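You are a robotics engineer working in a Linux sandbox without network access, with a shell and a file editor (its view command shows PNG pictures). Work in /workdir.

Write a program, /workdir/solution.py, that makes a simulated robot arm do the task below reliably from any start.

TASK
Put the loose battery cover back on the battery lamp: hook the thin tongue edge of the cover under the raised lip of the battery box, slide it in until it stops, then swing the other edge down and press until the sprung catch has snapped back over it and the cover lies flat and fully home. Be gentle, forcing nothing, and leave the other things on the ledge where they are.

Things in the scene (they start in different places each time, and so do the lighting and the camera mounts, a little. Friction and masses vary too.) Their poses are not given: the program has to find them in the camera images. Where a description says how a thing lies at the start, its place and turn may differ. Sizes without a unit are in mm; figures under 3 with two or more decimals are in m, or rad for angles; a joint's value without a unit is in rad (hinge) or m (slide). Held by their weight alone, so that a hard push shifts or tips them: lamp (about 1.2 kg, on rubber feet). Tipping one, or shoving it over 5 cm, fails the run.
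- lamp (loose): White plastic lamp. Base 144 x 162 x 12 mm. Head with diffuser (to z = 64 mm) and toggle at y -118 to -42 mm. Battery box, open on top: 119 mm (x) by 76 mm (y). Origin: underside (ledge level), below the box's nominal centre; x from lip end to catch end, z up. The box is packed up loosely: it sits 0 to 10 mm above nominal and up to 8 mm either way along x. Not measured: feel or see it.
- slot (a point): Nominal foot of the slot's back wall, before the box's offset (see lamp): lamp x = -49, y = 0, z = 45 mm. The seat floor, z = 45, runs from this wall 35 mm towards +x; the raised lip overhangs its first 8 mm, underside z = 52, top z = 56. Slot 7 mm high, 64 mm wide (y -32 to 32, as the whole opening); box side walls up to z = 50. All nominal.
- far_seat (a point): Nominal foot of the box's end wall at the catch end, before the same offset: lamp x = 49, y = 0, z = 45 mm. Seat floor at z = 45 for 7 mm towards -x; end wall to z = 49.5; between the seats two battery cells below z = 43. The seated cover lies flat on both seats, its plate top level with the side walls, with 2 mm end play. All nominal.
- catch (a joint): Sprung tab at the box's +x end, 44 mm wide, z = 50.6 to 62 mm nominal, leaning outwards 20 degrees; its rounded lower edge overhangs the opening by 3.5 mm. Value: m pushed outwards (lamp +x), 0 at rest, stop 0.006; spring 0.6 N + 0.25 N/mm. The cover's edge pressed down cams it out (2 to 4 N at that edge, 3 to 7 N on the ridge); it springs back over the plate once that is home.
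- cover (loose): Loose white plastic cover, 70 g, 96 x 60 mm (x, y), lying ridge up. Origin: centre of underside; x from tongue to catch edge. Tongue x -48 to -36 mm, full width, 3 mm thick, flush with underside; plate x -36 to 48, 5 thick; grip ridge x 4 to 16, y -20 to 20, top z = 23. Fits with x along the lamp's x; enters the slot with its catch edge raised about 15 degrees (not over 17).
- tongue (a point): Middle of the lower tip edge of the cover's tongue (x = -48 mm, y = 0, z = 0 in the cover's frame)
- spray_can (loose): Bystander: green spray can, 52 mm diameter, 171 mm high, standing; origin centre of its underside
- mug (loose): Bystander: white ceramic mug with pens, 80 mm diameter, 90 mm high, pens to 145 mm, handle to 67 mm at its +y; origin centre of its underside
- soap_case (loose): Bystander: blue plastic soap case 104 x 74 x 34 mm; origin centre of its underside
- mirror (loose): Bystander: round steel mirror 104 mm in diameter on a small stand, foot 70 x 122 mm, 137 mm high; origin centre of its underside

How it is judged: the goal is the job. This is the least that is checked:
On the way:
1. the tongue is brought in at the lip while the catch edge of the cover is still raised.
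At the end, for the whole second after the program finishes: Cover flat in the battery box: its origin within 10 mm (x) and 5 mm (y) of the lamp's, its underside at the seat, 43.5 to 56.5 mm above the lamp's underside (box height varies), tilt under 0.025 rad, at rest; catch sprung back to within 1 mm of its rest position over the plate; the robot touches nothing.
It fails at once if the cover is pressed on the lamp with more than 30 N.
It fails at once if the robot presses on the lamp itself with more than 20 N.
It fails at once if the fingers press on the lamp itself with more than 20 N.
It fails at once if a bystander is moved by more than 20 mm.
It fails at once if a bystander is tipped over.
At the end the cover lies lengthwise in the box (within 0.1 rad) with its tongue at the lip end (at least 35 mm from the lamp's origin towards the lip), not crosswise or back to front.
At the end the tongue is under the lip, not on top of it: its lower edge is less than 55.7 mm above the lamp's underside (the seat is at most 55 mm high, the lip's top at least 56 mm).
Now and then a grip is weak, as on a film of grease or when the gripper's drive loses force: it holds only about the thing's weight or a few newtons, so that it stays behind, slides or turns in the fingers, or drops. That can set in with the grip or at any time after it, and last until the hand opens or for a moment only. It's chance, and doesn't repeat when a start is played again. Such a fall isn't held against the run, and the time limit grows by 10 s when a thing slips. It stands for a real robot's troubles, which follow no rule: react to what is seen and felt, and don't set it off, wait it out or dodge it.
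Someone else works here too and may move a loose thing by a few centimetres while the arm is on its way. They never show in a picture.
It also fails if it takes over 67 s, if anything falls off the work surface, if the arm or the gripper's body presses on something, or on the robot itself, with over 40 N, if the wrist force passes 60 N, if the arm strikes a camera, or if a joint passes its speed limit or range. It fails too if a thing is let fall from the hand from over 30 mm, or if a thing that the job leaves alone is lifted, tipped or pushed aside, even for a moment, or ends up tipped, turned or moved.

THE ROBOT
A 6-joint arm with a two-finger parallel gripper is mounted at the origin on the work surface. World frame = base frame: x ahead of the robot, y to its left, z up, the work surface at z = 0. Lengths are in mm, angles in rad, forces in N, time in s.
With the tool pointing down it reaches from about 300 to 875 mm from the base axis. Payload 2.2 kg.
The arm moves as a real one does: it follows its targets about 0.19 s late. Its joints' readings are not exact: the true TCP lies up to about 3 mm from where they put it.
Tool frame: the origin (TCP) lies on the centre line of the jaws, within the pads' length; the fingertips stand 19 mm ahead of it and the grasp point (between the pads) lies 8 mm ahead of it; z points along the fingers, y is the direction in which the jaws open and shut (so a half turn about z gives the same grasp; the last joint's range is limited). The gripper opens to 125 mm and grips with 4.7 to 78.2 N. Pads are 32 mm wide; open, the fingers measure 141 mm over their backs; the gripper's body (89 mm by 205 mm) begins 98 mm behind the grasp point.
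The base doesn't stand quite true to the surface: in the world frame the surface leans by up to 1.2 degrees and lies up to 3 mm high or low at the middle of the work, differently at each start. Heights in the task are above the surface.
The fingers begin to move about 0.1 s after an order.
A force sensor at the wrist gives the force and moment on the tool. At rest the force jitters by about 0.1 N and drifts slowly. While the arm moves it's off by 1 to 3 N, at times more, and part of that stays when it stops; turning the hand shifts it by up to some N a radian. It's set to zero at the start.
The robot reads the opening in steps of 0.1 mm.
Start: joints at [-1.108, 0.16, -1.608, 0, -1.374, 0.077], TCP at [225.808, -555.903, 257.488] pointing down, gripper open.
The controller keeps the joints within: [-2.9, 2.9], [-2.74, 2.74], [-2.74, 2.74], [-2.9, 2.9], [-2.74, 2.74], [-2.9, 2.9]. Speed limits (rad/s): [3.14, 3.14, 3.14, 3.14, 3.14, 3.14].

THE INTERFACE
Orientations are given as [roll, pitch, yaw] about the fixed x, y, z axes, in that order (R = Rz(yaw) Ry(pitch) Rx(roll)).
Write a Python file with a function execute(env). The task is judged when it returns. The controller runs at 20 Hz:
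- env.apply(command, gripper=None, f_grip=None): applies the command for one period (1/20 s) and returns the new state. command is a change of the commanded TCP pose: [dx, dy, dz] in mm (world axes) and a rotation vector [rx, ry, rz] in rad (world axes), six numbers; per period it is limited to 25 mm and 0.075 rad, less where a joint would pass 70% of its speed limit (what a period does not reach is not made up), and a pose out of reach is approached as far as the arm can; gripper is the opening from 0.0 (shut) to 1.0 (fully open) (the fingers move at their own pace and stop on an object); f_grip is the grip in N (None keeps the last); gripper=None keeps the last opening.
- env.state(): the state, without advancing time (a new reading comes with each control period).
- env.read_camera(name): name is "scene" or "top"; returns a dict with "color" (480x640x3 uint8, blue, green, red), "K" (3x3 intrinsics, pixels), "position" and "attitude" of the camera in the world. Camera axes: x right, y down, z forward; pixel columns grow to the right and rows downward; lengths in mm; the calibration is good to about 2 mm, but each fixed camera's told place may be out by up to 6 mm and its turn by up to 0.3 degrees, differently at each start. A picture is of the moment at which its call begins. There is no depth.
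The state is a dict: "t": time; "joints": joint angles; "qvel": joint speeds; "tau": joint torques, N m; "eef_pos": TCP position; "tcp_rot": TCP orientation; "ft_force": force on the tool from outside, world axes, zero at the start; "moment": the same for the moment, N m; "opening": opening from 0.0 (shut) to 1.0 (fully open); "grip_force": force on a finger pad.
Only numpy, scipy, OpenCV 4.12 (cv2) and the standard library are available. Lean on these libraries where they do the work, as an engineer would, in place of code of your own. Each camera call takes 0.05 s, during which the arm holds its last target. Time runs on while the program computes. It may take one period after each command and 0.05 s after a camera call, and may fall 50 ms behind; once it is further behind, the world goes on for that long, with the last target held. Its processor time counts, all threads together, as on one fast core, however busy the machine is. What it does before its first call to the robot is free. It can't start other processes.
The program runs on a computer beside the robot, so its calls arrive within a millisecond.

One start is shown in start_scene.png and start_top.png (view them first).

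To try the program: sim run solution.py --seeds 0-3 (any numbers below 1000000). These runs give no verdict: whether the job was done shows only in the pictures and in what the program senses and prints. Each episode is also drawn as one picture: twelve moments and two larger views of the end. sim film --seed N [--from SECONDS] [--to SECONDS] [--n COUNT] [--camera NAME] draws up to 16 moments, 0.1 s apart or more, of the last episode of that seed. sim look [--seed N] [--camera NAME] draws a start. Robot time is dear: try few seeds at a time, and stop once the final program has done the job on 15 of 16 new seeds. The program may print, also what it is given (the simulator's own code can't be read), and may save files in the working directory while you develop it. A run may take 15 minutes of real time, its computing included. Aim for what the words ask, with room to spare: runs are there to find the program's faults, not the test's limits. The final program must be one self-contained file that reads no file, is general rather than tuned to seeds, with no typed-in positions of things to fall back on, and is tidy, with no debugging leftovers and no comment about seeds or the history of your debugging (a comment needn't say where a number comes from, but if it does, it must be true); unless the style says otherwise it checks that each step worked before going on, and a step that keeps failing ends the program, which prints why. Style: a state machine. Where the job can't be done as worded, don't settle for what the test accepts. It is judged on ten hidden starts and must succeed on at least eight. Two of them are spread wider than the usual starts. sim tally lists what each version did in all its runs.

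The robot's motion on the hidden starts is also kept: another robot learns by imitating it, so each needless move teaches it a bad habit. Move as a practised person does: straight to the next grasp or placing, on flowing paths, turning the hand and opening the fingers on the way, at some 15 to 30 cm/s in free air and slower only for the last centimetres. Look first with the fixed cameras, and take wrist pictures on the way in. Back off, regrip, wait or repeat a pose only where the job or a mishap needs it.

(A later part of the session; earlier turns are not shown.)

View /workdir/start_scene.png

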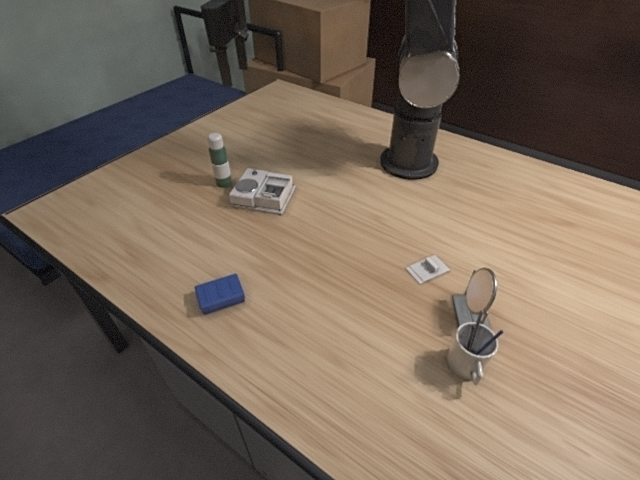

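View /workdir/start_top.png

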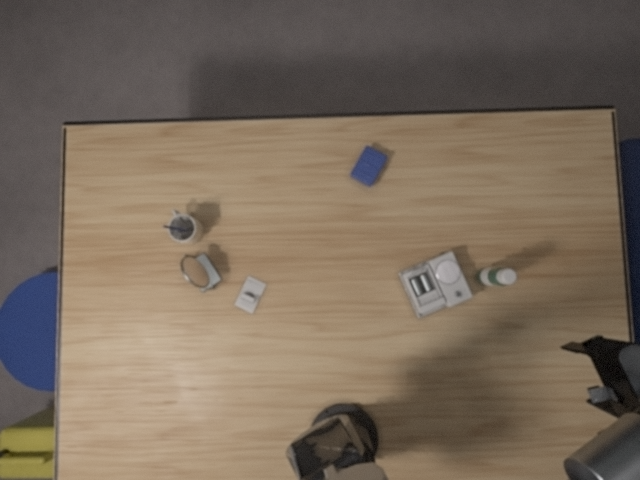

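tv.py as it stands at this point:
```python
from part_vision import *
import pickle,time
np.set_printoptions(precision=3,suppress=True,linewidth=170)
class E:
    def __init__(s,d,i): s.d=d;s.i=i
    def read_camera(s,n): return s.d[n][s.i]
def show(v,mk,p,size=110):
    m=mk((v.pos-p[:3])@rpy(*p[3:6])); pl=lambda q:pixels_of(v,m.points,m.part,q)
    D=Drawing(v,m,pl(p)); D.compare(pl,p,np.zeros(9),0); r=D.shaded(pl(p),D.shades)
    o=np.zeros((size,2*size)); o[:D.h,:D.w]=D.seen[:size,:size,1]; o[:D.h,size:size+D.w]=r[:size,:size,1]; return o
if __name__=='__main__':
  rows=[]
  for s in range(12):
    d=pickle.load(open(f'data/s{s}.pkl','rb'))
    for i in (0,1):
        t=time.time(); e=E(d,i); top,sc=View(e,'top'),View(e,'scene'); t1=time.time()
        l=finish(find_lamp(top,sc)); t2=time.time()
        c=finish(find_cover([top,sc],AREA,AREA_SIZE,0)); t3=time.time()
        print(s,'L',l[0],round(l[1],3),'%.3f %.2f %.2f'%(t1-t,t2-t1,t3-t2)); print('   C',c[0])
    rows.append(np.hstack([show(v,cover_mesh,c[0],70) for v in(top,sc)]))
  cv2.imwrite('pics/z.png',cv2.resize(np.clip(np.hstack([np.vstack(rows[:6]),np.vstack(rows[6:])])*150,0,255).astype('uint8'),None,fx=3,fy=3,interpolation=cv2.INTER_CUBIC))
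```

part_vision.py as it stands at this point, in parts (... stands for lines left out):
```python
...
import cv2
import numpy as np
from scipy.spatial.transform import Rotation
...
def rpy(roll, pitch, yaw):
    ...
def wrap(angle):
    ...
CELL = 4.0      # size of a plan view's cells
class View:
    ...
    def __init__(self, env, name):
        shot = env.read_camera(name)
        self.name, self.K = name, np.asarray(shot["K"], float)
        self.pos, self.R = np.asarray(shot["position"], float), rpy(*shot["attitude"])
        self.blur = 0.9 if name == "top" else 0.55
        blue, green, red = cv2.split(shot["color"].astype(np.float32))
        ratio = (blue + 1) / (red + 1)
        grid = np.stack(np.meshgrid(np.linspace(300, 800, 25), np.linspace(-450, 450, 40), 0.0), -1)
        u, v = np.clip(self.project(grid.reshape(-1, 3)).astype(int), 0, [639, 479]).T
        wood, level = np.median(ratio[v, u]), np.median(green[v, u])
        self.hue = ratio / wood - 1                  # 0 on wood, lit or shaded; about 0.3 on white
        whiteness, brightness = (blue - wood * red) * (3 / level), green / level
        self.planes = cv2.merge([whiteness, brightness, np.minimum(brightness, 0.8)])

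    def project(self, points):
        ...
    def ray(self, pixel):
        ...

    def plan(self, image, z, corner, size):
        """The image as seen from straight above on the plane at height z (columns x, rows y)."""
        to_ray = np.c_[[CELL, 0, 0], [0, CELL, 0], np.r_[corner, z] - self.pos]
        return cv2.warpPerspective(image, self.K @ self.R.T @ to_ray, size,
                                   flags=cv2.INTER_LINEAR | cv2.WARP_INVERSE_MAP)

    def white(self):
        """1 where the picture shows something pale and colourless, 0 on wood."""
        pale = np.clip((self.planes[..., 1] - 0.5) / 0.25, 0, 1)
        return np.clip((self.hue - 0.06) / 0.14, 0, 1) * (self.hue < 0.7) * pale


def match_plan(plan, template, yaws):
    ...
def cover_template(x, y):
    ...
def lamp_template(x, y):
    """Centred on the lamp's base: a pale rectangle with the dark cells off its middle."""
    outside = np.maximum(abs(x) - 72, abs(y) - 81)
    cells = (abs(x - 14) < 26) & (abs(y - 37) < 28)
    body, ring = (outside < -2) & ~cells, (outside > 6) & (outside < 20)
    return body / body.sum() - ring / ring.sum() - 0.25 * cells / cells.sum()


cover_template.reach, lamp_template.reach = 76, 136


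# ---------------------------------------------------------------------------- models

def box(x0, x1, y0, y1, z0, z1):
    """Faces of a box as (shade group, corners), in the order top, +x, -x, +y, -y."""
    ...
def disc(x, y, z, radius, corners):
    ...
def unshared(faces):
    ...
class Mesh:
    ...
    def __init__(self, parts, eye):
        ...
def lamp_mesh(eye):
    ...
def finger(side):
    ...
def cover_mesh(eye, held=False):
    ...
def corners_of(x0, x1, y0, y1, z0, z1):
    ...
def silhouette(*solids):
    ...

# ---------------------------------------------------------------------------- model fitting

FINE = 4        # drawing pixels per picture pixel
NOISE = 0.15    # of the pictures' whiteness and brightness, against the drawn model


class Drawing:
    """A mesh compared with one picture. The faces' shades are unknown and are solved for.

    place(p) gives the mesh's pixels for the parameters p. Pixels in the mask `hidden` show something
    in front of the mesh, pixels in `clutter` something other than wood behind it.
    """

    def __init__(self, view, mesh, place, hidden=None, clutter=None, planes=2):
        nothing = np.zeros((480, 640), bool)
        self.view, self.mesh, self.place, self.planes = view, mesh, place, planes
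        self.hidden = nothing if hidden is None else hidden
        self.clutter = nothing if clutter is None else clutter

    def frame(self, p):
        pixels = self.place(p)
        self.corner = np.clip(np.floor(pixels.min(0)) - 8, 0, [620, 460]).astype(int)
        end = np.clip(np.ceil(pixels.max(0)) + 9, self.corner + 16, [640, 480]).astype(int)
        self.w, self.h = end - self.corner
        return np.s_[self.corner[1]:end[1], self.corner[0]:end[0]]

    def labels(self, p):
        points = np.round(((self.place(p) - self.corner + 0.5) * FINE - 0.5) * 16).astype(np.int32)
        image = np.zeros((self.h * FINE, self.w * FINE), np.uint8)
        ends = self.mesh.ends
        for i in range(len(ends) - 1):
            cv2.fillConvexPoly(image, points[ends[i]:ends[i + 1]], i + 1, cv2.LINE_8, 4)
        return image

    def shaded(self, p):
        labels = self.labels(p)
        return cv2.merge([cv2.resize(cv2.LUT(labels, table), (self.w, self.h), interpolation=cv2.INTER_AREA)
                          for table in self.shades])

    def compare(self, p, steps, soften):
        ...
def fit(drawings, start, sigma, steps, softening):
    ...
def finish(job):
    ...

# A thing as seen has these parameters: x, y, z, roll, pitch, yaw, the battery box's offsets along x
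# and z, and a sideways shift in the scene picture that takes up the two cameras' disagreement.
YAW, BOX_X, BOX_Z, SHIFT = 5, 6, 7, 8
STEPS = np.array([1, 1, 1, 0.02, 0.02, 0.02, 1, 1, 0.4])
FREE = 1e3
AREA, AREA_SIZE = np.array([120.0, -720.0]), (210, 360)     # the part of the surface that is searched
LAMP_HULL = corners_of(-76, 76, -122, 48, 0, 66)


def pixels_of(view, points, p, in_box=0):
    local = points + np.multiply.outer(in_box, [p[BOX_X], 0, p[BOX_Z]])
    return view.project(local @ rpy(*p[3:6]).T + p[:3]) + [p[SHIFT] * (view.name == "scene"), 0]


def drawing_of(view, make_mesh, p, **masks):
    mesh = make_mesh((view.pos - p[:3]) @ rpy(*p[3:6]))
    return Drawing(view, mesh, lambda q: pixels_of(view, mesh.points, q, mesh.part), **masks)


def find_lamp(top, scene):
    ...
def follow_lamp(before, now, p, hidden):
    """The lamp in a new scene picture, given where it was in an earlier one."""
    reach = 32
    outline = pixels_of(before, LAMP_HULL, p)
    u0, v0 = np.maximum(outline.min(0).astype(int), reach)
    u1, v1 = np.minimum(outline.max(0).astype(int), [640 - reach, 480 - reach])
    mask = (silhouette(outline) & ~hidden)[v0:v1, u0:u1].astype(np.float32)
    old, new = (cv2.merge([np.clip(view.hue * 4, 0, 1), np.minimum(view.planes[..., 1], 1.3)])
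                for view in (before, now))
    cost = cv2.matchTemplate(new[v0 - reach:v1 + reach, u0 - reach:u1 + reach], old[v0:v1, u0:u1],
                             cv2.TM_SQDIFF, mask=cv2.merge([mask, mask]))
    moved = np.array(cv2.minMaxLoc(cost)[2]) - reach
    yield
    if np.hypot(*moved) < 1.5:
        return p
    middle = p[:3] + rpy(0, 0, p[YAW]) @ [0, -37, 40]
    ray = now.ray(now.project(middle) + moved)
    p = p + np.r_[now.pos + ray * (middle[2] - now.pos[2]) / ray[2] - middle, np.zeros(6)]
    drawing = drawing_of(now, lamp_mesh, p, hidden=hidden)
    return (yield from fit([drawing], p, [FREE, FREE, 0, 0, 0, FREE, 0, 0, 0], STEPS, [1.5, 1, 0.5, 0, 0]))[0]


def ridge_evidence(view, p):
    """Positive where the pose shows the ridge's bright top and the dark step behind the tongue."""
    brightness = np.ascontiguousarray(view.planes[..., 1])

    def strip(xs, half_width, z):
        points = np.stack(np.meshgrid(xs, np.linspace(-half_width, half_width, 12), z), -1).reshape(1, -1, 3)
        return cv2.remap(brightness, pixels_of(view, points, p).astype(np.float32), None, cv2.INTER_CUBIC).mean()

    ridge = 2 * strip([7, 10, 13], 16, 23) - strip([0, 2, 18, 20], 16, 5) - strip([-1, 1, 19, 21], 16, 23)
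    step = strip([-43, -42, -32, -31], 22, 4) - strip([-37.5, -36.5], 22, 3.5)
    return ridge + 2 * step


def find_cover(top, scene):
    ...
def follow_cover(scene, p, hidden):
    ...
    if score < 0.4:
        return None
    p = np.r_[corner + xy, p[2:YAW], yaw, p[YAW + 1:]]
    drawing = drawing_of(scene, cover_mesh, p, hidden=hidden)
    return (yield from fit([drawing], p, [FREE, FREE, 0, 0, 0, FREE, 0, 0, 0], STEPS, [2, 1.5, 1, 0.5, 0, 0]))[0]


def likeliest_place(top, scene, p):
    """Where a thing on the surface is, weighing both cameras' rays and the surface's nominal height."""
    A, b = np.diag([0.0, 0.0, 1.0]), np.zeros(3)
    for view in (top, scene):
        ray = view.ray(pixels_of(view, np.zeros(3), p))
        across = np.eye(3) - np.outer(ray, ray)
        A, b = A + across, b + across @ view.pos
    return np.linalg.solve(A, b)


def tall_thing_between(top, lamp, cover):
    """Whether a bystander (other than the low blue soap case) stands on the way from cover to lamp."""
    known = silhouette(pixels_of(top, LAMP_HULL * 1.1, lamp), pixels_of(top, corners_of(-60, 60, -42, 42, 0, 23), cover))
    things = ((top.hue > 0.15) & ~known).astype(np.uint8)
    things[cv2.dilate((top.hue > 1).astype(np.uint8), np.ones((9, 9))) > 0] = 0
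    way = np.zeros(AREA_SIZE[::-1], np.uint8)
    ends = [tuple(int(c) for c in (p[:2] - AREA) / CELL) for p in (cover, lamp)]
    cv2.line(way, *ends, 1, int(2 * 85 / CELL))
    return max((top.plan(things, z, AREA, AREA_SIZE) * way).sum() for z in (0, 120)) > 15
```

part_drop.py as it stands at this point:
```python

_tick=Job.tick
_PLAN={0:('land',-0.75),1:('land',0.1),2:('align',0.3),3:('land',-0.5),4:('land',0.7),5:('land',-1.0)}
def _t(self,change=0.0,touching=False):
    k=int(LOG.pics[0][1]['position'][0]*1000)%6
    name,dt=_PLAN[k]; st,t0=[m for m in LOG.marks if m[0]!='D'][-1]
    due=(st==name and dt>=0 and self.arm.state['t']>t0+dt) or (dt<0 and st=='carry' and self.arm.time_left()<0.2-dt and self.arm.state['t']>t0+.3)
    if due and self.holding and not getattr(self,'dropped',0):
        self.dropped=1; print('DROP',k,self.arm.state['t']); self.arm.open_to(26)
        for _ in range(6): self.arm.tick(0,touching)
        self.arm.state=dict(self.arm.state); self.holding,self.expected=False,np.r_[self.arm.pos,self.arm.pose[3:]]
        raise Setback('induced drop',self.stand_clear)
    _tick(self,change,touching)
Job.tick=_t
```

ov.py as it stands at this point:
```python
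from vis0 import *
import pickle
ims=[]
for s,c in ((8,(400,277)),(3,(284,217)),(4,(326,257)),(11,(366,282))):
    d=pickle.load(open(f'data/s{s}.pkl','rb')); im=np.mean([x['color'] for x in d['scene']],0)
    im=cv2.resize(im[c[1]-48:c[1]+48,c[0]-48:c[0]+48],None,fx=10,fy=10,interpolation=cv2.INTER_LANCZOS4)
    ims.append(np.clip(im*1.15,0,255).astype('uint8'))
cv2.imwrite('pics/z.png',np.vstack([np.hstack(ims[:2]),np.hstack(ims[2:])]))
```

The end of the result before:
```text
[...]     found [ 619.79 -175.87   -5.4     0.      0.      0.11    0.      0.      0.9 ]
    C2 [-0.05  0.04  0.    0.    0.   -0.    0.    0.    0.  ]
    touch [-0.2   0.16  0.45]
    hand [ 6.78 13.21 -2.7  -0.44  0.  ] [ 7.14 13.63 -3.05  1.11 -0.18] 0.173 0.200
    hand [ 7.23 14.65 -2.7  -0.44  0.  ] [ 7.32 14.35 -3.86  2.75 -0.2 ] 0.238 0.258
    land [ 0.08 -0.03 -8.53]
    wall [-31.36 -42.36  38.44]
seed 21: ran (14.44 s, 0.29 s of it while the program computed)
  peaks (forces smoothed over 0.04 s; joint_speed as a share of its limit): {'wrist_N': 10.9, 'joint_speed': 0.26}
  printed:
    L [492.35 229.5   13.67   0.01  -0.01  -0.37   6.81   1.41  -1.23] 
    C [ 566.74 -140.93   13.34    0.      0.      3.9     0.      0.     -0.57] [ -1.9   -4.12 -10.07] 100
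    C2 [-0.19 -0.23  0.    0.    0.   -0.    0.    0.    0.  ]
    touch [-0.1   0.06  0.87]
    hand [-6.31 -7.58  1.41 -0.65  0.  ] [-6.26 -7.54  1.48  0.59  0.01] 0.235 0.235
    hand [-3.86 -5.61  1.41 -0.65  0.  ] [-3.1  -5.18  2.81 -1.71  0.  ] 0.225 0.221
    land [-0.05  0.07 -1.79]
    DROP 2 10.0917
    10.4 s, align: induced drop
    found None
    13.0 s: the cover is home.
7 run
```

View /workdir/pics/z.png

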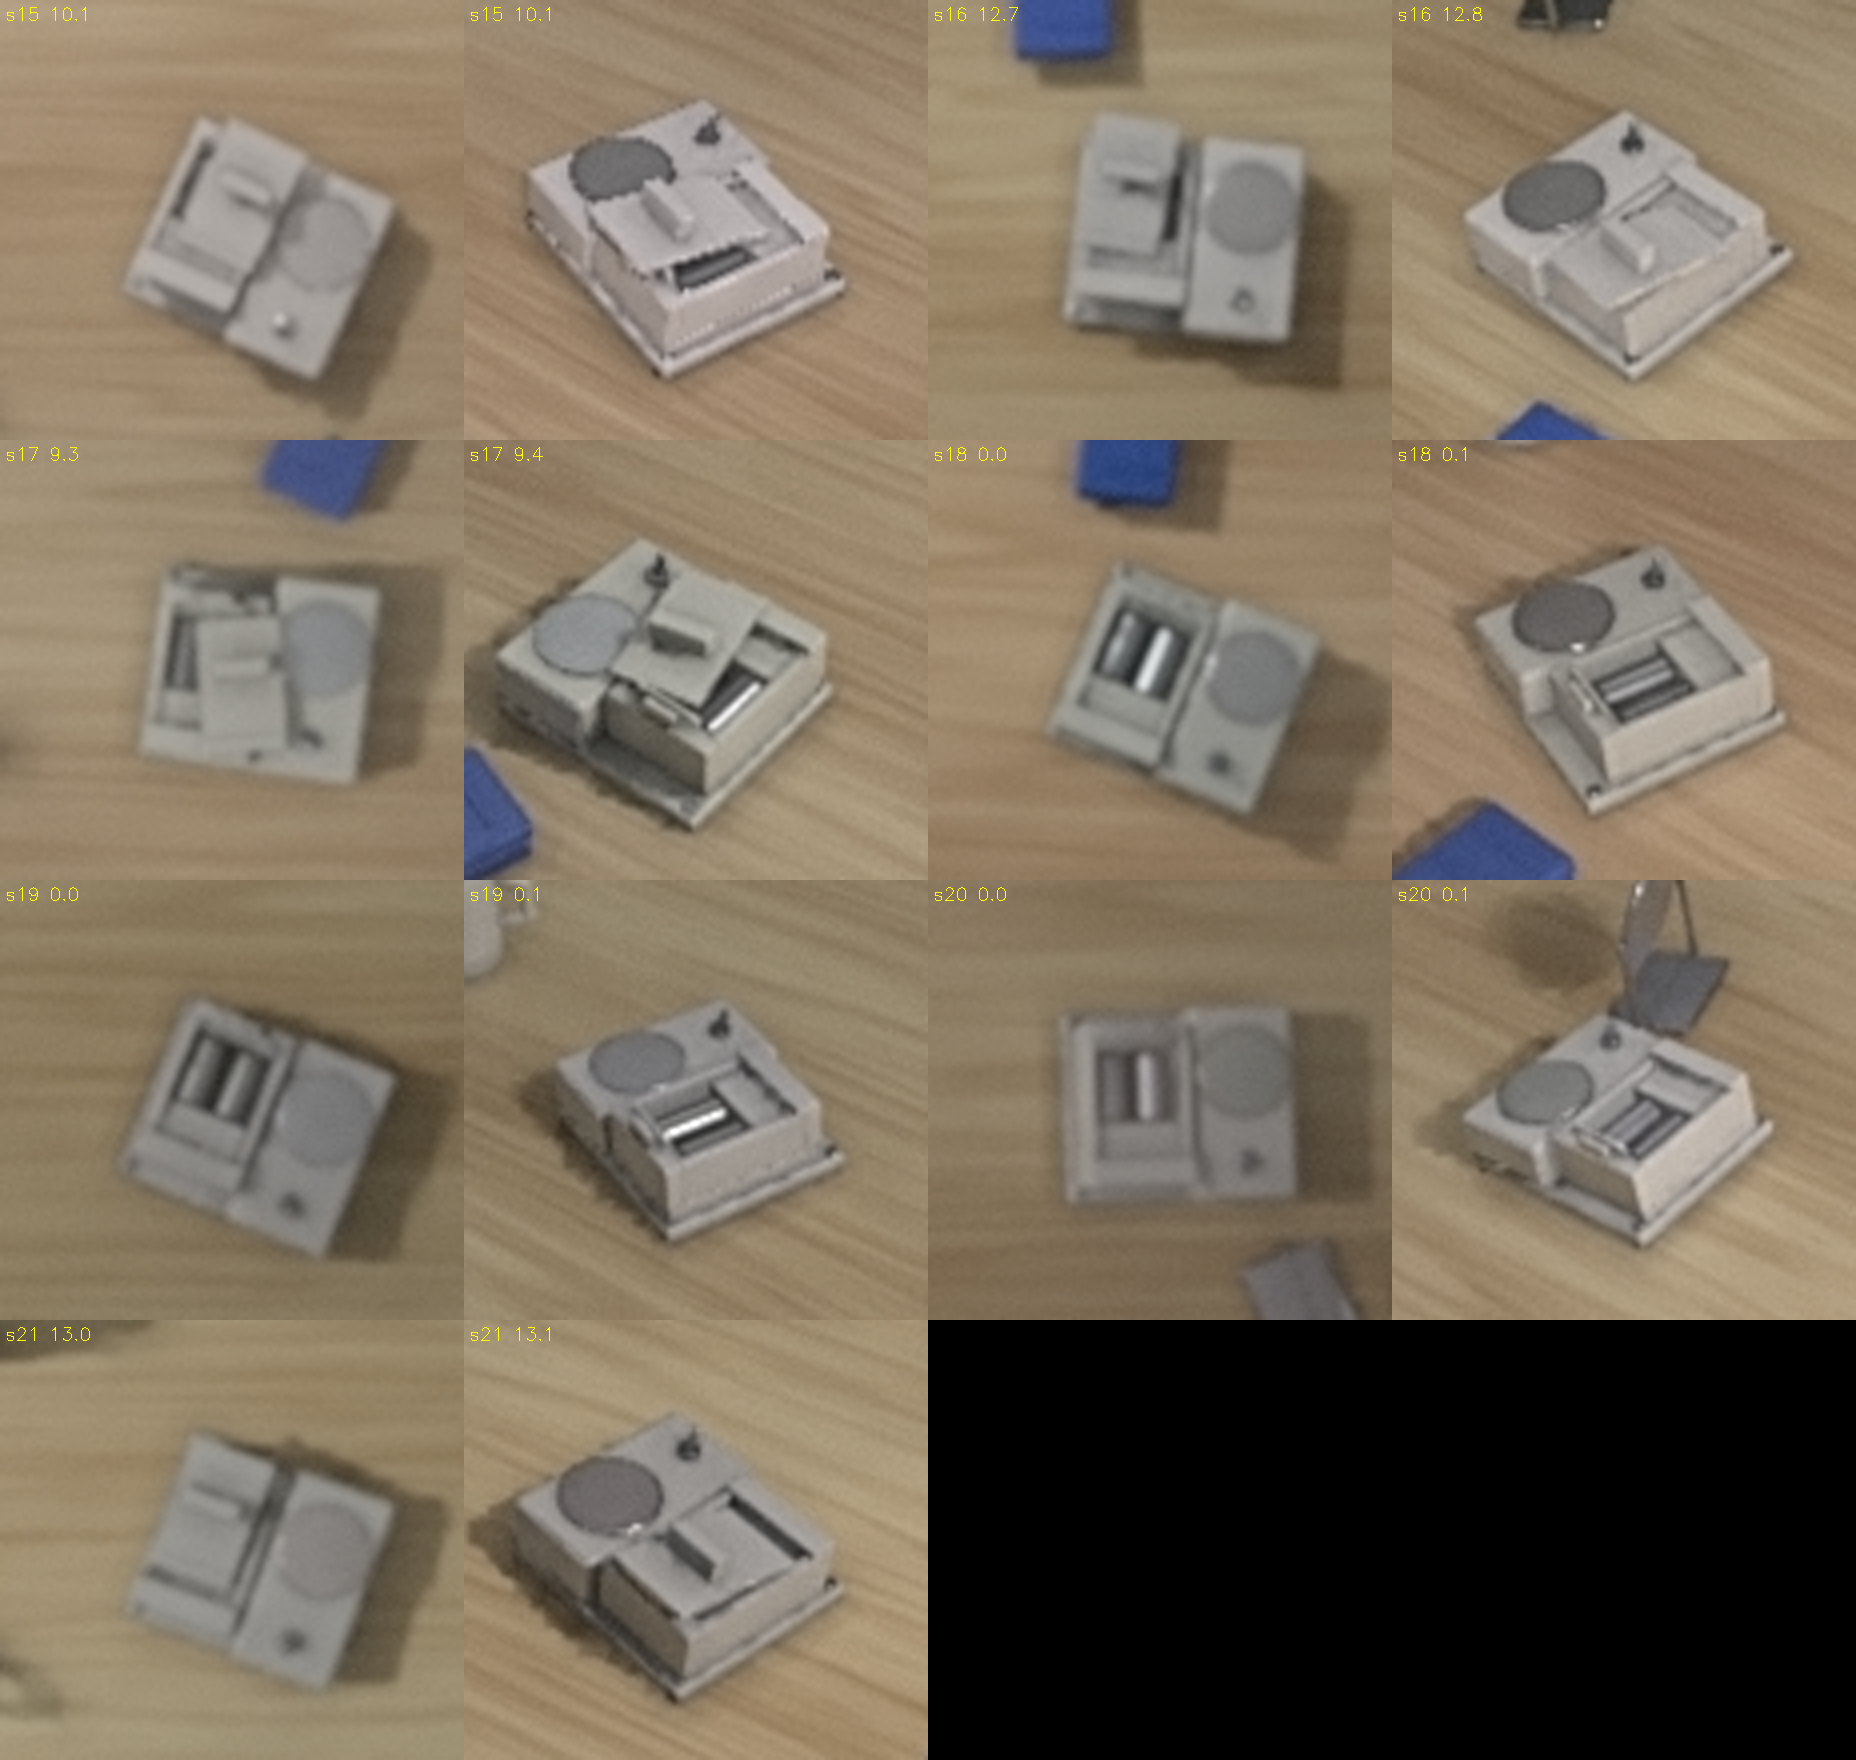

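```bash
cd /workdir; cat > d2.py <<'E'
import pickle,sys,numpy as np,cv2
from part_vision import *
class E:
    def __init__(s,r): s.r=r
    def read_camera(s,n): return s.r
out=[]
for sd in (18,19,20):
  rows,pics,marks=pickle.load(open(f'runs/s{sd}.pkl','rb')); ims=[]
  for n,r,st in (pics[3],pics[4]):
    v=View(E(r),n); c=np.clip(v.project(st['eef_pos']*[1,1,1 if not ims else .3]).astype(int),60,[580,420])
    ims.append(cv2.resize(r['color'][c[1]-55:c[1]+55,c[0]-58:c[0]+58],None,fx=4,fy=4,interpolation=cv2.INTER_CUBIC))
  ims.append(cv2.cvtColor(cv2.resize(np.clip(pics[-1][1][0]*150,0,255).astype('uint8'),(880,440),interpolation=cv2.INTER_CUBIC),8))
  out.append(np.hstack(ims))
cv2.imwrite('pics/z.png',np.vstack(out))
E
python3 d2.py
```

View /workdir/pics/z.png

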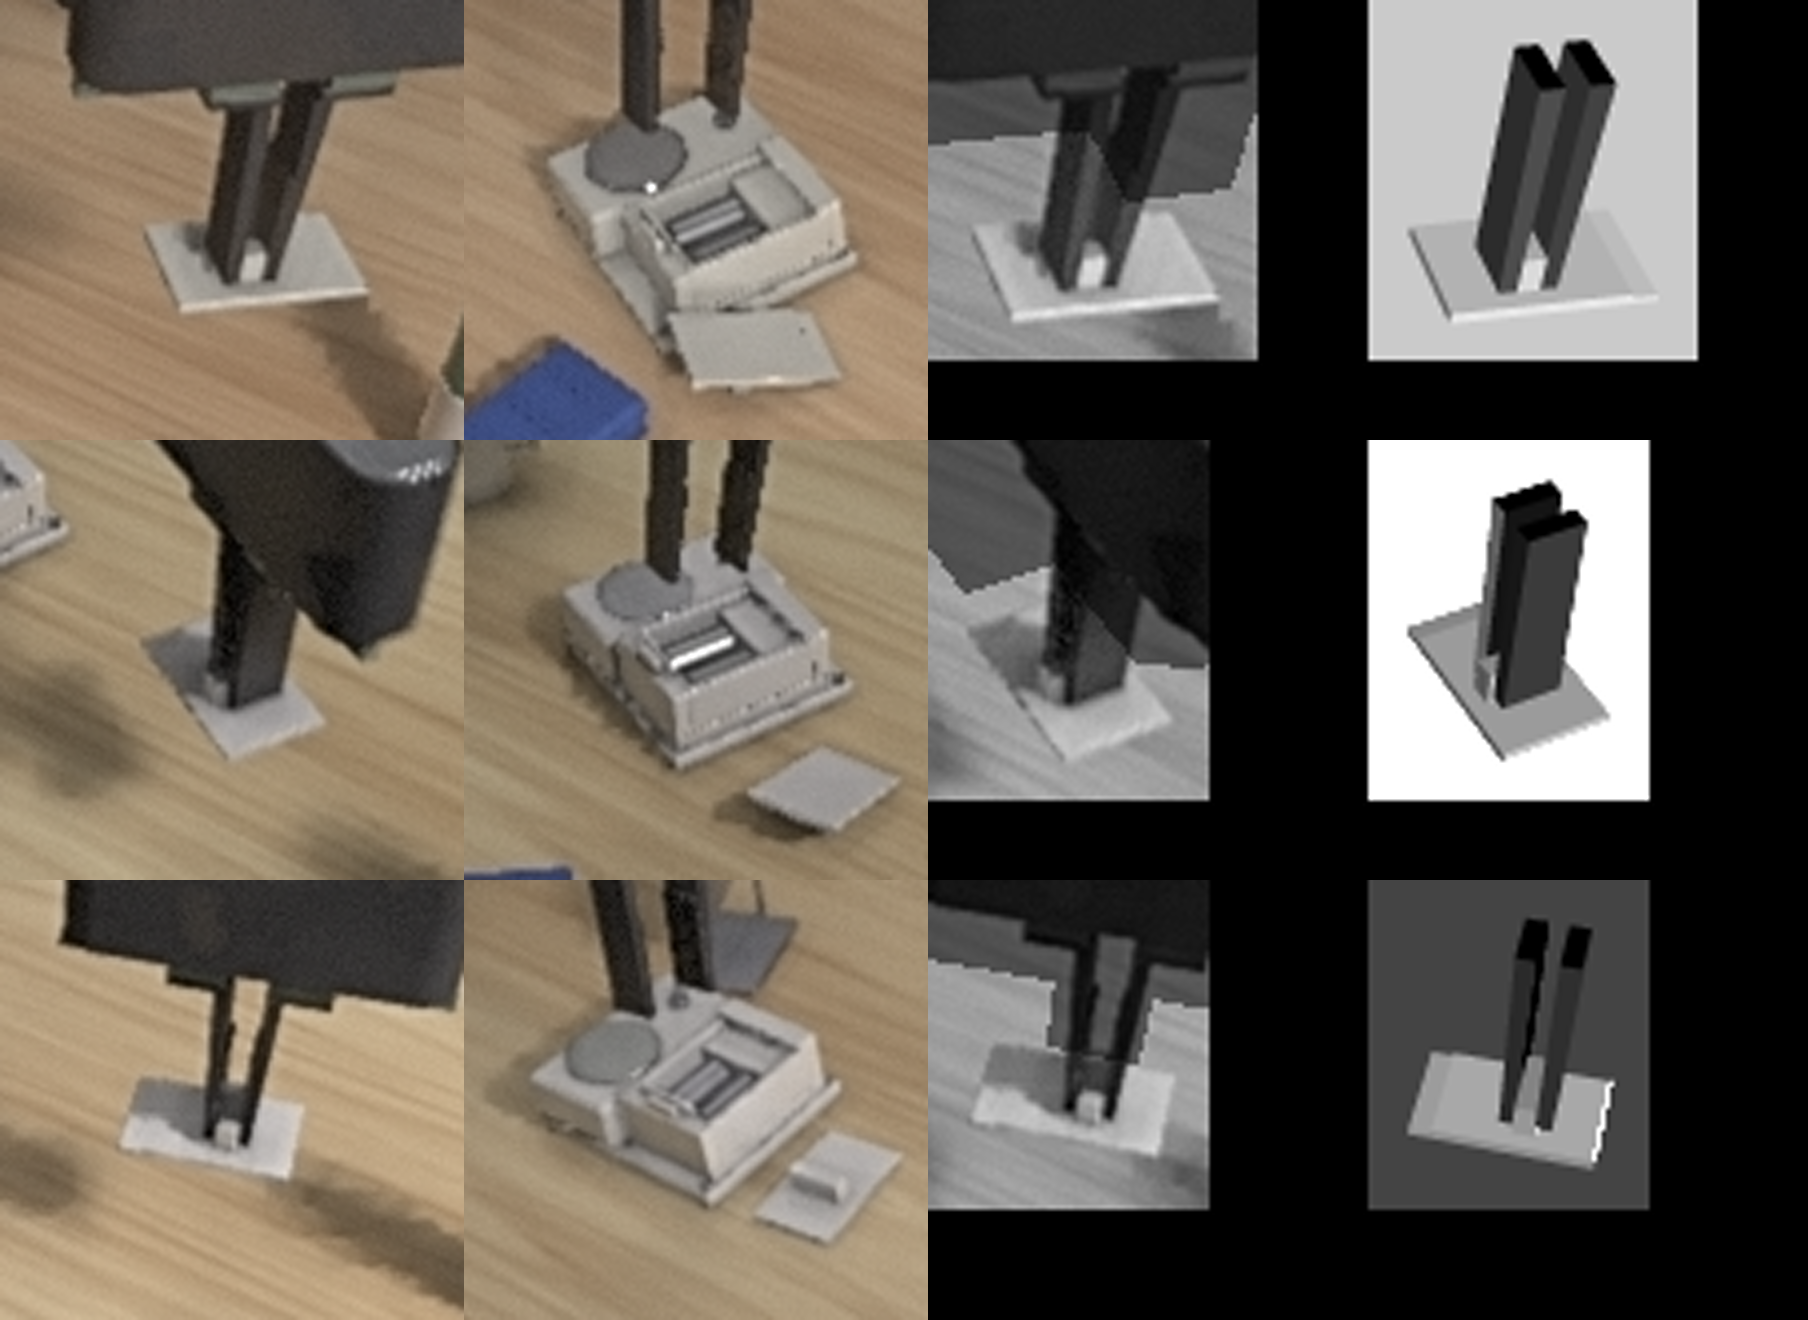

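```bash
cd /workdir; cat > ev.py <<'E'
import pickle,sys,re,os
from part_vision import *
np.set_printoptions(precision=1,suppress=True,linewidth=170,floatmode='fixed',sign=' ')
class E:
    def __init__(s,r): s.r=r
    def read_camera(s,n): return s.r
GRASP=np.array([10.,0,24]); M=np.array([[0.0, 1, 0], [1, 0, 0], [0, 0, -1]])
BODY = np.vstack([corners_of(-104, 104, -14, 14, 92, 200), corners_of(-86, 86, -30, 30, 85, 200)]); STUB=corners_of(-20, 20, -75, 75, 85, 150)
def feats(v,mode):
    w,b=v.planes[...,0],v.planes[...,1]; h=np.clip(v.hue*3.5,-.3,1.2)
    if mode==0: return v.planes
    if mode==1: return cv2.merge([h,np.minimum(b,.7)*1.5,np.minimum(b,.7)*1.5])
    if mode==2: return cv2.merge([h,np.minimum(b,.55)*2,np.minimum(b,.55)*2])
    if mode==3: return cv2.merge([h,np.minimum(b,.9),np.minimum(b,.7)*1.3])
res={}
for sd in map(int,sys.argv[1:]):
    rows,pics,marks=pickle.load(open(f'runs/s{sd}.pkl','rb'))
    top,sc=View(E(pics[0][1]),'top'),View(E(pics[1][1]),'scene')
    l,c=finish(find_lamp(top,sc)),finish(find_cover(top,sc)); ax=rpy(0,0,l[5]); org=l[:3]+rpy(*l[3:6])@[l[6],0,45+l[7]]
    for j,(m,t) in enumerate(marks):
        if m!='align' or j+1>=len(marks) or marks[j+1][0]!='slide': continue
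        k=[i for i in range(1,len(rows)) if rows[i]['t']>t+.2 and rows[i]['cmd'][:3]@ax[:,1]>.8][0]-2; st=rows[k]
        R=rpy(*st['tcp_rot'])@M.T; sw=np.diag([-1.,-1,1]) if R[:,0]@ax[:,0]<0 else np.eye(3)
        r0=[r for r in rows if r['t']<t-.01][-1]; bz=(r0['eef_pos']+rpy(*r0['tcp_rot'])@M.T@sw@(np.array([-48,-30,0])-GRASP))[2]-org[2]
        tc=[tt for mm,tt in marks[:j] if mm=='carry'][-1]; ps=[p for p in pics[:-1] if tc-.01<p[2]['t']<t]
        line=''
        for mode in range(4):
            q=np.zeros(3); out=[]
            for n,(p,free) in enumerate(((ps[0],8),(ps[-1],0),(ps[-1],8))):
                v=View(E(p[1]),'scene'); v.planes=feats(v,mode); pos=p[2]['eef_pos']; rot=rpy(*p[2]['tcp_rot'])@M.T@sw; sh=(l if n else c)[8]
                mesh=cover_mesh((v.pos-pos)@rot+GRASP,True)
                place=lambda q:v.project((mesh.points+np.outer(mesh.part==0,[0,q[2],-.3])-GRASP)@rot.T+pos-[q[0],q[1],bz])+[sh,0]
                d=Drawing(v,mesh,place,silhouette(*[v.project(s@rot.T+pos-[0,0,bz])+[sh,0] for s in(BODY,STUB)]),silhouette(pixels_of(v,LAMP_HULL,l)),3)
                if n==0: q[:2]=likeliest_place(top,sc,c)[:2]-c[:2]
                q,mf=finish(fit([d],q,[8,8,free],np.ones(3),[2.5,2,1.5,1,.5,0]))
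                e=((st['eef_pos']+R@sw@(np.array([-48,-30+q[2],0])-GRASP)-[q[0],q[1],0]-org)@ax)[1]+32
                out+=[q[2],e] if free else [e]
            res.setdefault(mode,[]).append(out); line+=str(np.array(out))
        print(sd,line)
for m in res: print(m,np.mean(res[m],0),np.std(res[m],0))
E
OPENBLAS_NUM_THREADS=1 python3 ev.py 3 5 6 7 8 9 12 14 20
```

```text
3 [-0.6  0.4 -0.0 -1.0 -0.4][-1.1  0.5  0.1  0.8  2.0][-1.3  0.5 -0.6  0.2  1.0][-0.2  0.5  1.3  1.0  2.5]
5 [ 2.8 -2.3 -1.9  3.7 -1.6][ 5.0  0.6 -3.6  7.7 -0.8][ 5.8  1.8 -3.9  8.5 -1.2][ 4.3 -0.5 -2.8  6.3 -0.9]
6 [-1.0 -5.2 -3.0  2.4  0.0][ -4.5 -11.8  -5.2  -0.7  -1.7][ -4.9 -12.7  -6.0  -1.8  -2.9][ -3.9 -11.0  -4.4  -2.6  -3.2]
7 [-1.4  0.9  2.0 -1.0  2.0][ 2.1  1.5  1.9  3.3  3.1][ 2.8  1.5  2.3  3.6  3.1][ 0.8  1.2  1.4  2.5  2.9]
8 [-6.2 -8.1 -5.0 -4.5 -3.4][-2.1 -5.4 -1.0 -3.6 -0.1][-1.3 -4.6 -1.1 -4.5 -0.4][-2.9 -5.9 -1.3 -3.7 -0.3]
9 [ 1.2 -3.7 -2.5 15.3 12.4][ 1.6 -3.6 -0.3  9.8  7.8][ 1.4 -3.7 -0.3  8.1  6.4][ 1.3 -4.2 -0.4  8.3  7.0]
12 [-0.7 -1.3 -4.8 -2.3 -5.3][ 0.3 -0.5 -4.4  2.8 -2.3][ 0.6 -0.1 -4.3  5.0  0.2][ 0.1 -0.7 -3.6  0.4 -3.3]
14 [-0.1  2.4 -0.1  5.7  6.3][-3.5 -0.4 -2.1 -2.7 -1.4][-3.6 -0.4 -2.1 -2.6 -1.1][-2.9 -0.0 -1.4  2.6  4.3]
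20 [ 7.3 -0.6 -0.9  6.9 -1.1][ 8.5 -0.5 -0.4  9.9  0.8][ 8.6 -0.8 -1.5  9.9  0.1][ 8.0 -0.7  0.2  8.8  1.2]
20 [-2.4 -1.9 -1.7 -2.7 -1.9][-1.2 -2.5 -2.2  6.6  5.9][-1.0 -2.5 -2.5  6.8  5.2][-1.5 -2.2 -1.3  5.9  6.0]
20 [-2.8 -1.5 -1.9 -3.0 -2.1][-1.3 -2.0 -2.2  7.1  6.2][-0.7 -1.5 -2.2  6.5  5.0][-0.8 -0.9 -1.0  6.2  6.4]
0 [-0.3 -1.9 -1.8  1.8  0.4] [ 3.3  2.8  2.0  5.6  4.7]
1 [ 0.3 -2.2 -1.8  3.7  1.8] [ 3.6  3.6  2.0  4.6  3.4]
2 [ 0.6 -2.0 -2.0  3.6  1.4] [ 3.8  3.9  2.1  4.8  2.9]
3 [ 0.2 -2.2 -1.2  3.2  2.0] [ 3.3  3.4  1.8  4.0  3.5]
```

```bash
cd /workdir; python3 - <<'E'
s=open('part_vision.py').read()
s=s.replace("""        whiteness, brightness = (blue - wood * red) * (3 / level), green / level
        self.planes = cv2.merge([whiteness, brightness, np.minimum(brightness, 0.8)])
""","""        self.brightness = green / level
        self.planes = cv2.merge([(blue - wood * red) * (3 / level), self.brightness])   # whiteness first
""")
s=s.replace("np.clip((self.planes[..., 1] - 0.5) / 0.25, 0, 1)","np.clip((self.brightness - 0.5) / 0.25, 0, 1)")
s=s.replace("np.minimum(view.planes[..., 1], 1.3)","np.minimum(view.brightness, 1.3)")
s=s.replace("    brightness = np.ascontiguousarray(view.planes[..., 1])\n\n","\n").replace("return cv2.remap(brightness, pixels_of(view, points, p).astype(np.float32), None, cv2.INTER_CUBIC).mean()","pixels = pixels_of(view, points, p).astype(np.float32)\n        return cv2.remap(view.brightness, pixels, None, cv2.INTER_CUBIC).mean()")
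s=s.replace('''    def white(self):''','''    def shadowless(self):
        """Planes that show the cover's outline and the black fingers, but little of the hand's shadow."""
        return cv2.merge([np.clip(3.5 * self.hue, -0.3, 1.2), np.minimum(self.brightness, 0.9),
                          1.3 * np.minimum(self.brightness, 0.7)])

    def white(self):''')
a=s.index("class Drawing"); b=s.index("    def frame(self")
s=s[:a]+'''class Drawing:
    """A mesh compared with one picture. The faces' shades are unknown and are solved for.

    place(p) gives the mesh's pixels for the parameters p. Pixels in the mask `hidden` show something
    in front of the mesh, pixels in `clutter` something other than wood behind it. A `backdrop` is the
    same picture without the mesh. `planes` stands in for the view's own.
    """

    def __init__(self, view, mesh, place, hidden=None, clutter=None, backdrop=None, planes=None):
        nothing = np.zeros((480, 640), bool)
        self.view, self.mesh, self.place, self.backdrop = view, mesh, place, backdrop
        self.hidden = nothing if hidden is None else hidden
        self.clutter = nothing if clutter is None else clutter
        self.planes = view.planes if planes is None else planes

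'''+s[b:]
a=s.index("    def shaded(self"); b=s.index("def fit(")
s=s[:a]+'''    def shaded(self, p, tables):
        labels = self.labels(p)
        return cv2.merge([cv2.resize(cv2.LUT(labels, table), (self.w, self.h), interpolation=cv2.INTER_AREA)
                          for table in tables])

    def compare(self, p, steps, soften):
        """Gauss-Newton normal equations and the misfit at the parameters p.

        The misfit is a mean over the pixels; with a backdrop it is their sum, less the bare backdrop's.
        """
        window, n, depth = self.frame(p), len(self.mesh.groups), self.planes.shape[2]
        blur = float(np.hypot(self.view.blur, soften))
        pixel = np.arange(self.h * FINE)[:, None] // FINE * self.w + np.arange(self.w * FINE) // FINE
        share = np.bincount((pixel * n + self.labels(p)).ravel(), minlength=self.w * self.h * n)
        share = cv2.GaussianBlur(share.reshape(self.h, self.w, n).astype(np.float32) / FINE ** 2, (0, 0), blur)
        used = (cv2.dilate((share[..., 0] < 0.5).astype(np.uint8), np.ones((7, 7))) > 0) & ~self.hidden[window]
        share = share[used]

        def soft(planes):
            return (cv2.GaussianBlur(planes[window], (0, 0), soften) if soften else planes[window])[used]

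        alike = (self.mesh.groups[:, None] == self.mesh.groups) * (share.sum(0) + 1e-3)
        spread = np.eye(n) - alike / alike.sum(1, keepdims=True)
        tie = 12 * spread.T @ spread + 1e-3 * np.eye(n)
        seen, misfit = soft(self.planes), 0.0
        if self.backdrop is None:
            within = share[:, 0] < 0.1      # the wood's brightness is unknown, but it is not as dark as a finger
            counted = np.stack([within | ~self.clutter[window][used], within, ~within][:depth]).astype(np.float32)
        else:
            counted, behind = np.ones((depth, len(share)), np.float32), soft(self.backdrop)
            misfit = -np.log1p(((seen - behind) / NOISE) ** 2).sum()
            seen = seen - share[:, :1] * behind
            share[:, 0] = 0
        self.shades, solved = np.zeros((depth + 1, 256), np.float32), []
        self.shades[depth, 0] = 1           # this last table draws the background's share
        for k in range(depth):
            trust = counted[k]
            for _ in range(2):
                weight, weighted = trust, share * trust[:, None]
                inverse = np.linalg.inv(weighted.T @ share + tie)
                self.shades[k, :n] = inverse @ (weighted.T @ seen[:, k])
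                error = seen[:, k] - share @ self.shades[k, :n]
                trust = counted[k] / (1 + (error / NOISE) ** 2)
            solved.append((weight, weighted, inverse, error))
            total = counted[k] @ np.log1p((error / NOISE) ** 2)
            misfit += total / max(counted.sum(), 1) if self.backdrop is None else total
        tables = self.shades[:depth + (self.backdrop is not None)]
        slope = np.zeros((len(share), depth, len(p)), np.float32)
        for i in np.flatnonzero(steps):
            d = np.eye(len(p))[i] * steps[i]
            change = cv2.GaussianBlur(self.shaded(p + d, tables) - self.shaded(p - d, tables), (0, 0), blur)[used]
            if self.backdrop is not None:
                change = change[:, :depth] + change[:, depth:] * behind
            slope[..., i] = change / (2 * steps[i])
        H, g = 0.0, 0.0
        for k, (weight, weighted, inverse, error) in enumerate(solved):
            J = slope[:, k]
            B = weighted.T @ J
            H = H + (J * weight[:, None]).T @ J - B.T @ inverse @ B
            g = g + J.T @ (weight * error)
        return H / NOISE ** 2, g / NOISE ** 2, misfit


'''+s[b:]
s=s.replace("def drawing_of(view, make_mesh, p, **masks):","def drawing_of(view, make_mesh, p, **options):").replace("mesh.part), **masks)","mesh.part), **options)")
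s=s.replace("LAMP_HULL = corners_of(-76, 76, -122, 48, 0, 66)\n","LAMP_HULL = corners_of(-76, 76, -122, 48, 0, 66)\nCOVER_HULL = corners_of(-60, 60, -42, 42, 0, 23)\n")
s=s.replace("silhouette(pixels_of(top, LAMP_HULL * 1.1, lamp), pixels_of(top, corners_of(-60, 60, -42, 42, 0, 23), cover))","silhouette(pixels_of(top, LAMP_HULL * 1.1, lamp), pixels_of(top, COVER_HULL, cover))")
s=s.replace("cover_template.reach, lamp_template.reach = 76, 136",'''def footprint_template(x, y):
    return np.clip(0.5 - np.maximum(abs(x) - 48, abs(y) - 30) / CELL, 0, 1)


cover_template.reach, lamp_template.reach, footprint_template.reach = 76, 136, 60''')
s=s.replace("def likeliest_place(",'''def without_cover(view, cover):
    """The view's planes with bare wood in the cover's place."""
    return np.where(silhouette(pixels_of(view, COVER_HULL, cover))[..., None], np.float32([0, 1]), view.planes)


def find_fallen_cover(views, backdrops, lamp, near):
    """The cover, ridge up, on the surface or on the lamp around the pose `near` where it fell; or None."""
    top, before = views[0], backdrops[0]
    white = np.percentile(before[silhouette(pixels_of(top, LAMP_HULL, lamp))], 70, axis=0)
    unlike_before, unlike_white = (np.log1p(((top.planes - other) / NOISE) ** 2).sum(-1) for other in (before, white))
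    gain, corner = (unlike_before - unlike_white).astype(np.float32), near[:2] - 220
    guesses = []
    for turn in np.radians([-75, -50, -25, 0, 25, 50, 75]):
        yaws = near[YAW] + turn + np.radians([-8, 0, 8])
        _, xy, _ = match_plan(top.plan(gain, lamp[2] + 30, corner, (111, 111)), footprint_template, yaws)
        x, y = (corner + xy - lamp[:2]) @ rpy(0, 0, lamp[YAW])[:2, :2]
        z = lamp[2] + (55 + lamp[BOX_Z] if abs(x) < 75 and abs(y + 38) < 82 else 0)
        score, xy, yaw = match_plan(top.plan(gain, z + 4, corner, (111, 111)), footprint_template, yaws)
        if xy is not None:
            guesses.append((score, np.r_[corner + xy, z, 0, 0, yaw, 0, 0, lamp[SHIFT]]))
    sigma, fits = [FREE, FREE, 10, 0.1, 0.1, FREE, 0, 0, 0], []
    for _, p in sorted(guesses, key=lambda guess: -guess[0])[:3]:
        for along in (-10, 0, 10):
            start = p + np.r_[rpy(0, 0, p[YAW])[:, 0] * along, np.zeros(6)]
            drawings = [drawing_of(view, cover_mesh, start, backdrop=b) for view, b in zip(views, backdrops)]
            fits.append(((yield from fit(drawings, start, sigma, STEPS, [2, 1.5, 1, 1, 0.5, 0.5])), drawings))
    (p, _), drawings = min(fits, key=lambda f: f[0][1])
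    p, misfit = yield from fit(drawings, p, sigma, STEPS, [0.5, 0, 0, 0])
    ridge = [ridge_evidence(view, p) for view in views]
    print('fallen', p, misfit, np.array(ridge), np.array([f[0][1] for f in fits]).round())  #DEV
    return p if misfit < -40 and sum(ridge) > 0.2 and np.hypot(p[3], p[4]) < 0.45 else None


def likeliest_place(''')
open('part_vision.py','w').write(s)
E
cat > tfall.py <<'E'
import pickle,sys,time
from part_vision import *
import part_vision
np.set_printoptions(precision=2,suppress=True,linewidth=170)
class E:
    def __init__(s,r): s.r=r
    def read_camera(s,n): return s.r
out=[]
for sd in sys.argv[1:]:
  rows,pics,marks=pickle.load(open(f'drops/s{sd}.pkl','rb'))
  v0=[View(E(p[1]),p[0]) for p in pics[:2]]; l=finish(find_lamp(*v0)); c=finish(find_cover(*v0))
  print(sd,'start ridge',[round(float(ridge_evidence(v,c)),2) for v in v0])
  k=[i for i,p in enumerate(pics) if p[0]=='top'][1]; vs=[View(E(p[1]),p[0]) for p in pics[k:k+2]]
  t=[t for m,t in marks if m=='stand_clear'][0]; r=min(rows,key=lambda r:abs(r['t']-t))
  y=rpy(*r['tcp_rot'])[:,1]; yaw=np.arctan2(y[1],y[0]); yaw+=np.pi*(abs(wrap(yaw-l[5]))>1.57)
  t0=time.time(); p=finish(find_fallen_cover(vs,[without_cover(v,c) for v in v0],l,np.r_[r['eef_pos'],0,0,yaw])); print(time.time()-t0)
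  ims=[]
  for v,pp in zip(vs,pics[k:k+2]):
    cc=v.project(l[:3]+[0,-20,50]).astype(int); im=cv2.resize(pp[1]['color'][cc[1]-55:cc[1]+55,cc[0]-58:cc[0]+58],None,fx=4,fy=4,interpolation=cv2.INTER_CUBIC)
    if p is not None:
      for b in (box(-48,48,-30,30,0,5),box(4,16,-20,20,5,23)):
        cv2.polylines(im,[((pixels_of(v,np.array(b[0][1],float),p)-cc+[58.5,55.5])*4).astype(np.int32)],True,(0,0,255),1,16)
    ims.append(im)
  out.append(np.hstack(ims))
if len(out)%2: out.append(out[0]*0)
cv2.imwrite('pics/z.png',np.vstack([np.hstack(out[i:i+2]) for i in range(0,len(out),2)]))
E
OPENBLAS_NUM_THREADS=1 python3 tfall.py 15 16 17 21; cat > tr.py <<'E'
from tv import *
for s in range(12):
    e=E(pickle.load(open(f'data/s{s}.pkl','rb')),0); vs=View(e,'top'),View(e,'scene'); c=finish(find_cover(*vs)); print([round(float(ridge_evidence(v,c)),2) for v in vs],end=' ')
E
python3 tr.py
```

View /workdir/pics/z.png

```text
15 start ridge [0.43, 0.31]
fallen [515.2  109.76  56.35   0.02  -0.15  -0.44   0.     0.    -0.31] -1427.0894 [0.31 0.41] [-1404. -1410. -1399. -1396. -1399. -1384. -1364. -1399. -1393.]
0.5371301174163818
16 start ridge [0.48, 0.68]
fallen [664.62 -89.14  44.55  -0.07  -0.15  -0.21   0.     0.     2.58] -1319.9285 [0.42 0.28] [-1283. -1286. -1287. -1283. -1288. -1287. -1276. -1283. -1288.]
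0.5125234127044678
17 start ridge [0.35, 0.1]
fallen [556.02  78.65  45.28   0.01  -0.03   6.4    0.     0.    -4.24] -1347.1532 [0.29 0.76] [-1316. -1319. -1316.  -854. -1220. -1220. -1242. -1311. -1317.]
0.6850485801696777
21 start ridge [0.43, 0.44]
fallen [513.05 222.37  68.36  -0.03  -0.17  -0.37   0.     0.    -1.23] -1590.4252 [0.29 0.65] [-1552. -1552. -1553. -1558. -1537. -1543. -1561. -1552. -1532.]
0.6050806045532227
[0.32, 0.51] [0.43, 0.76] [0.46, 0.74] [0.4, 0.55] [0.45, 0.15] [0.62, 0.54] [0.39, 0.86] [0.55, 0.83] [0.44, 0.53] [0.5, 0.48] [0.43, 0.32] [0.25, 0.76]
```

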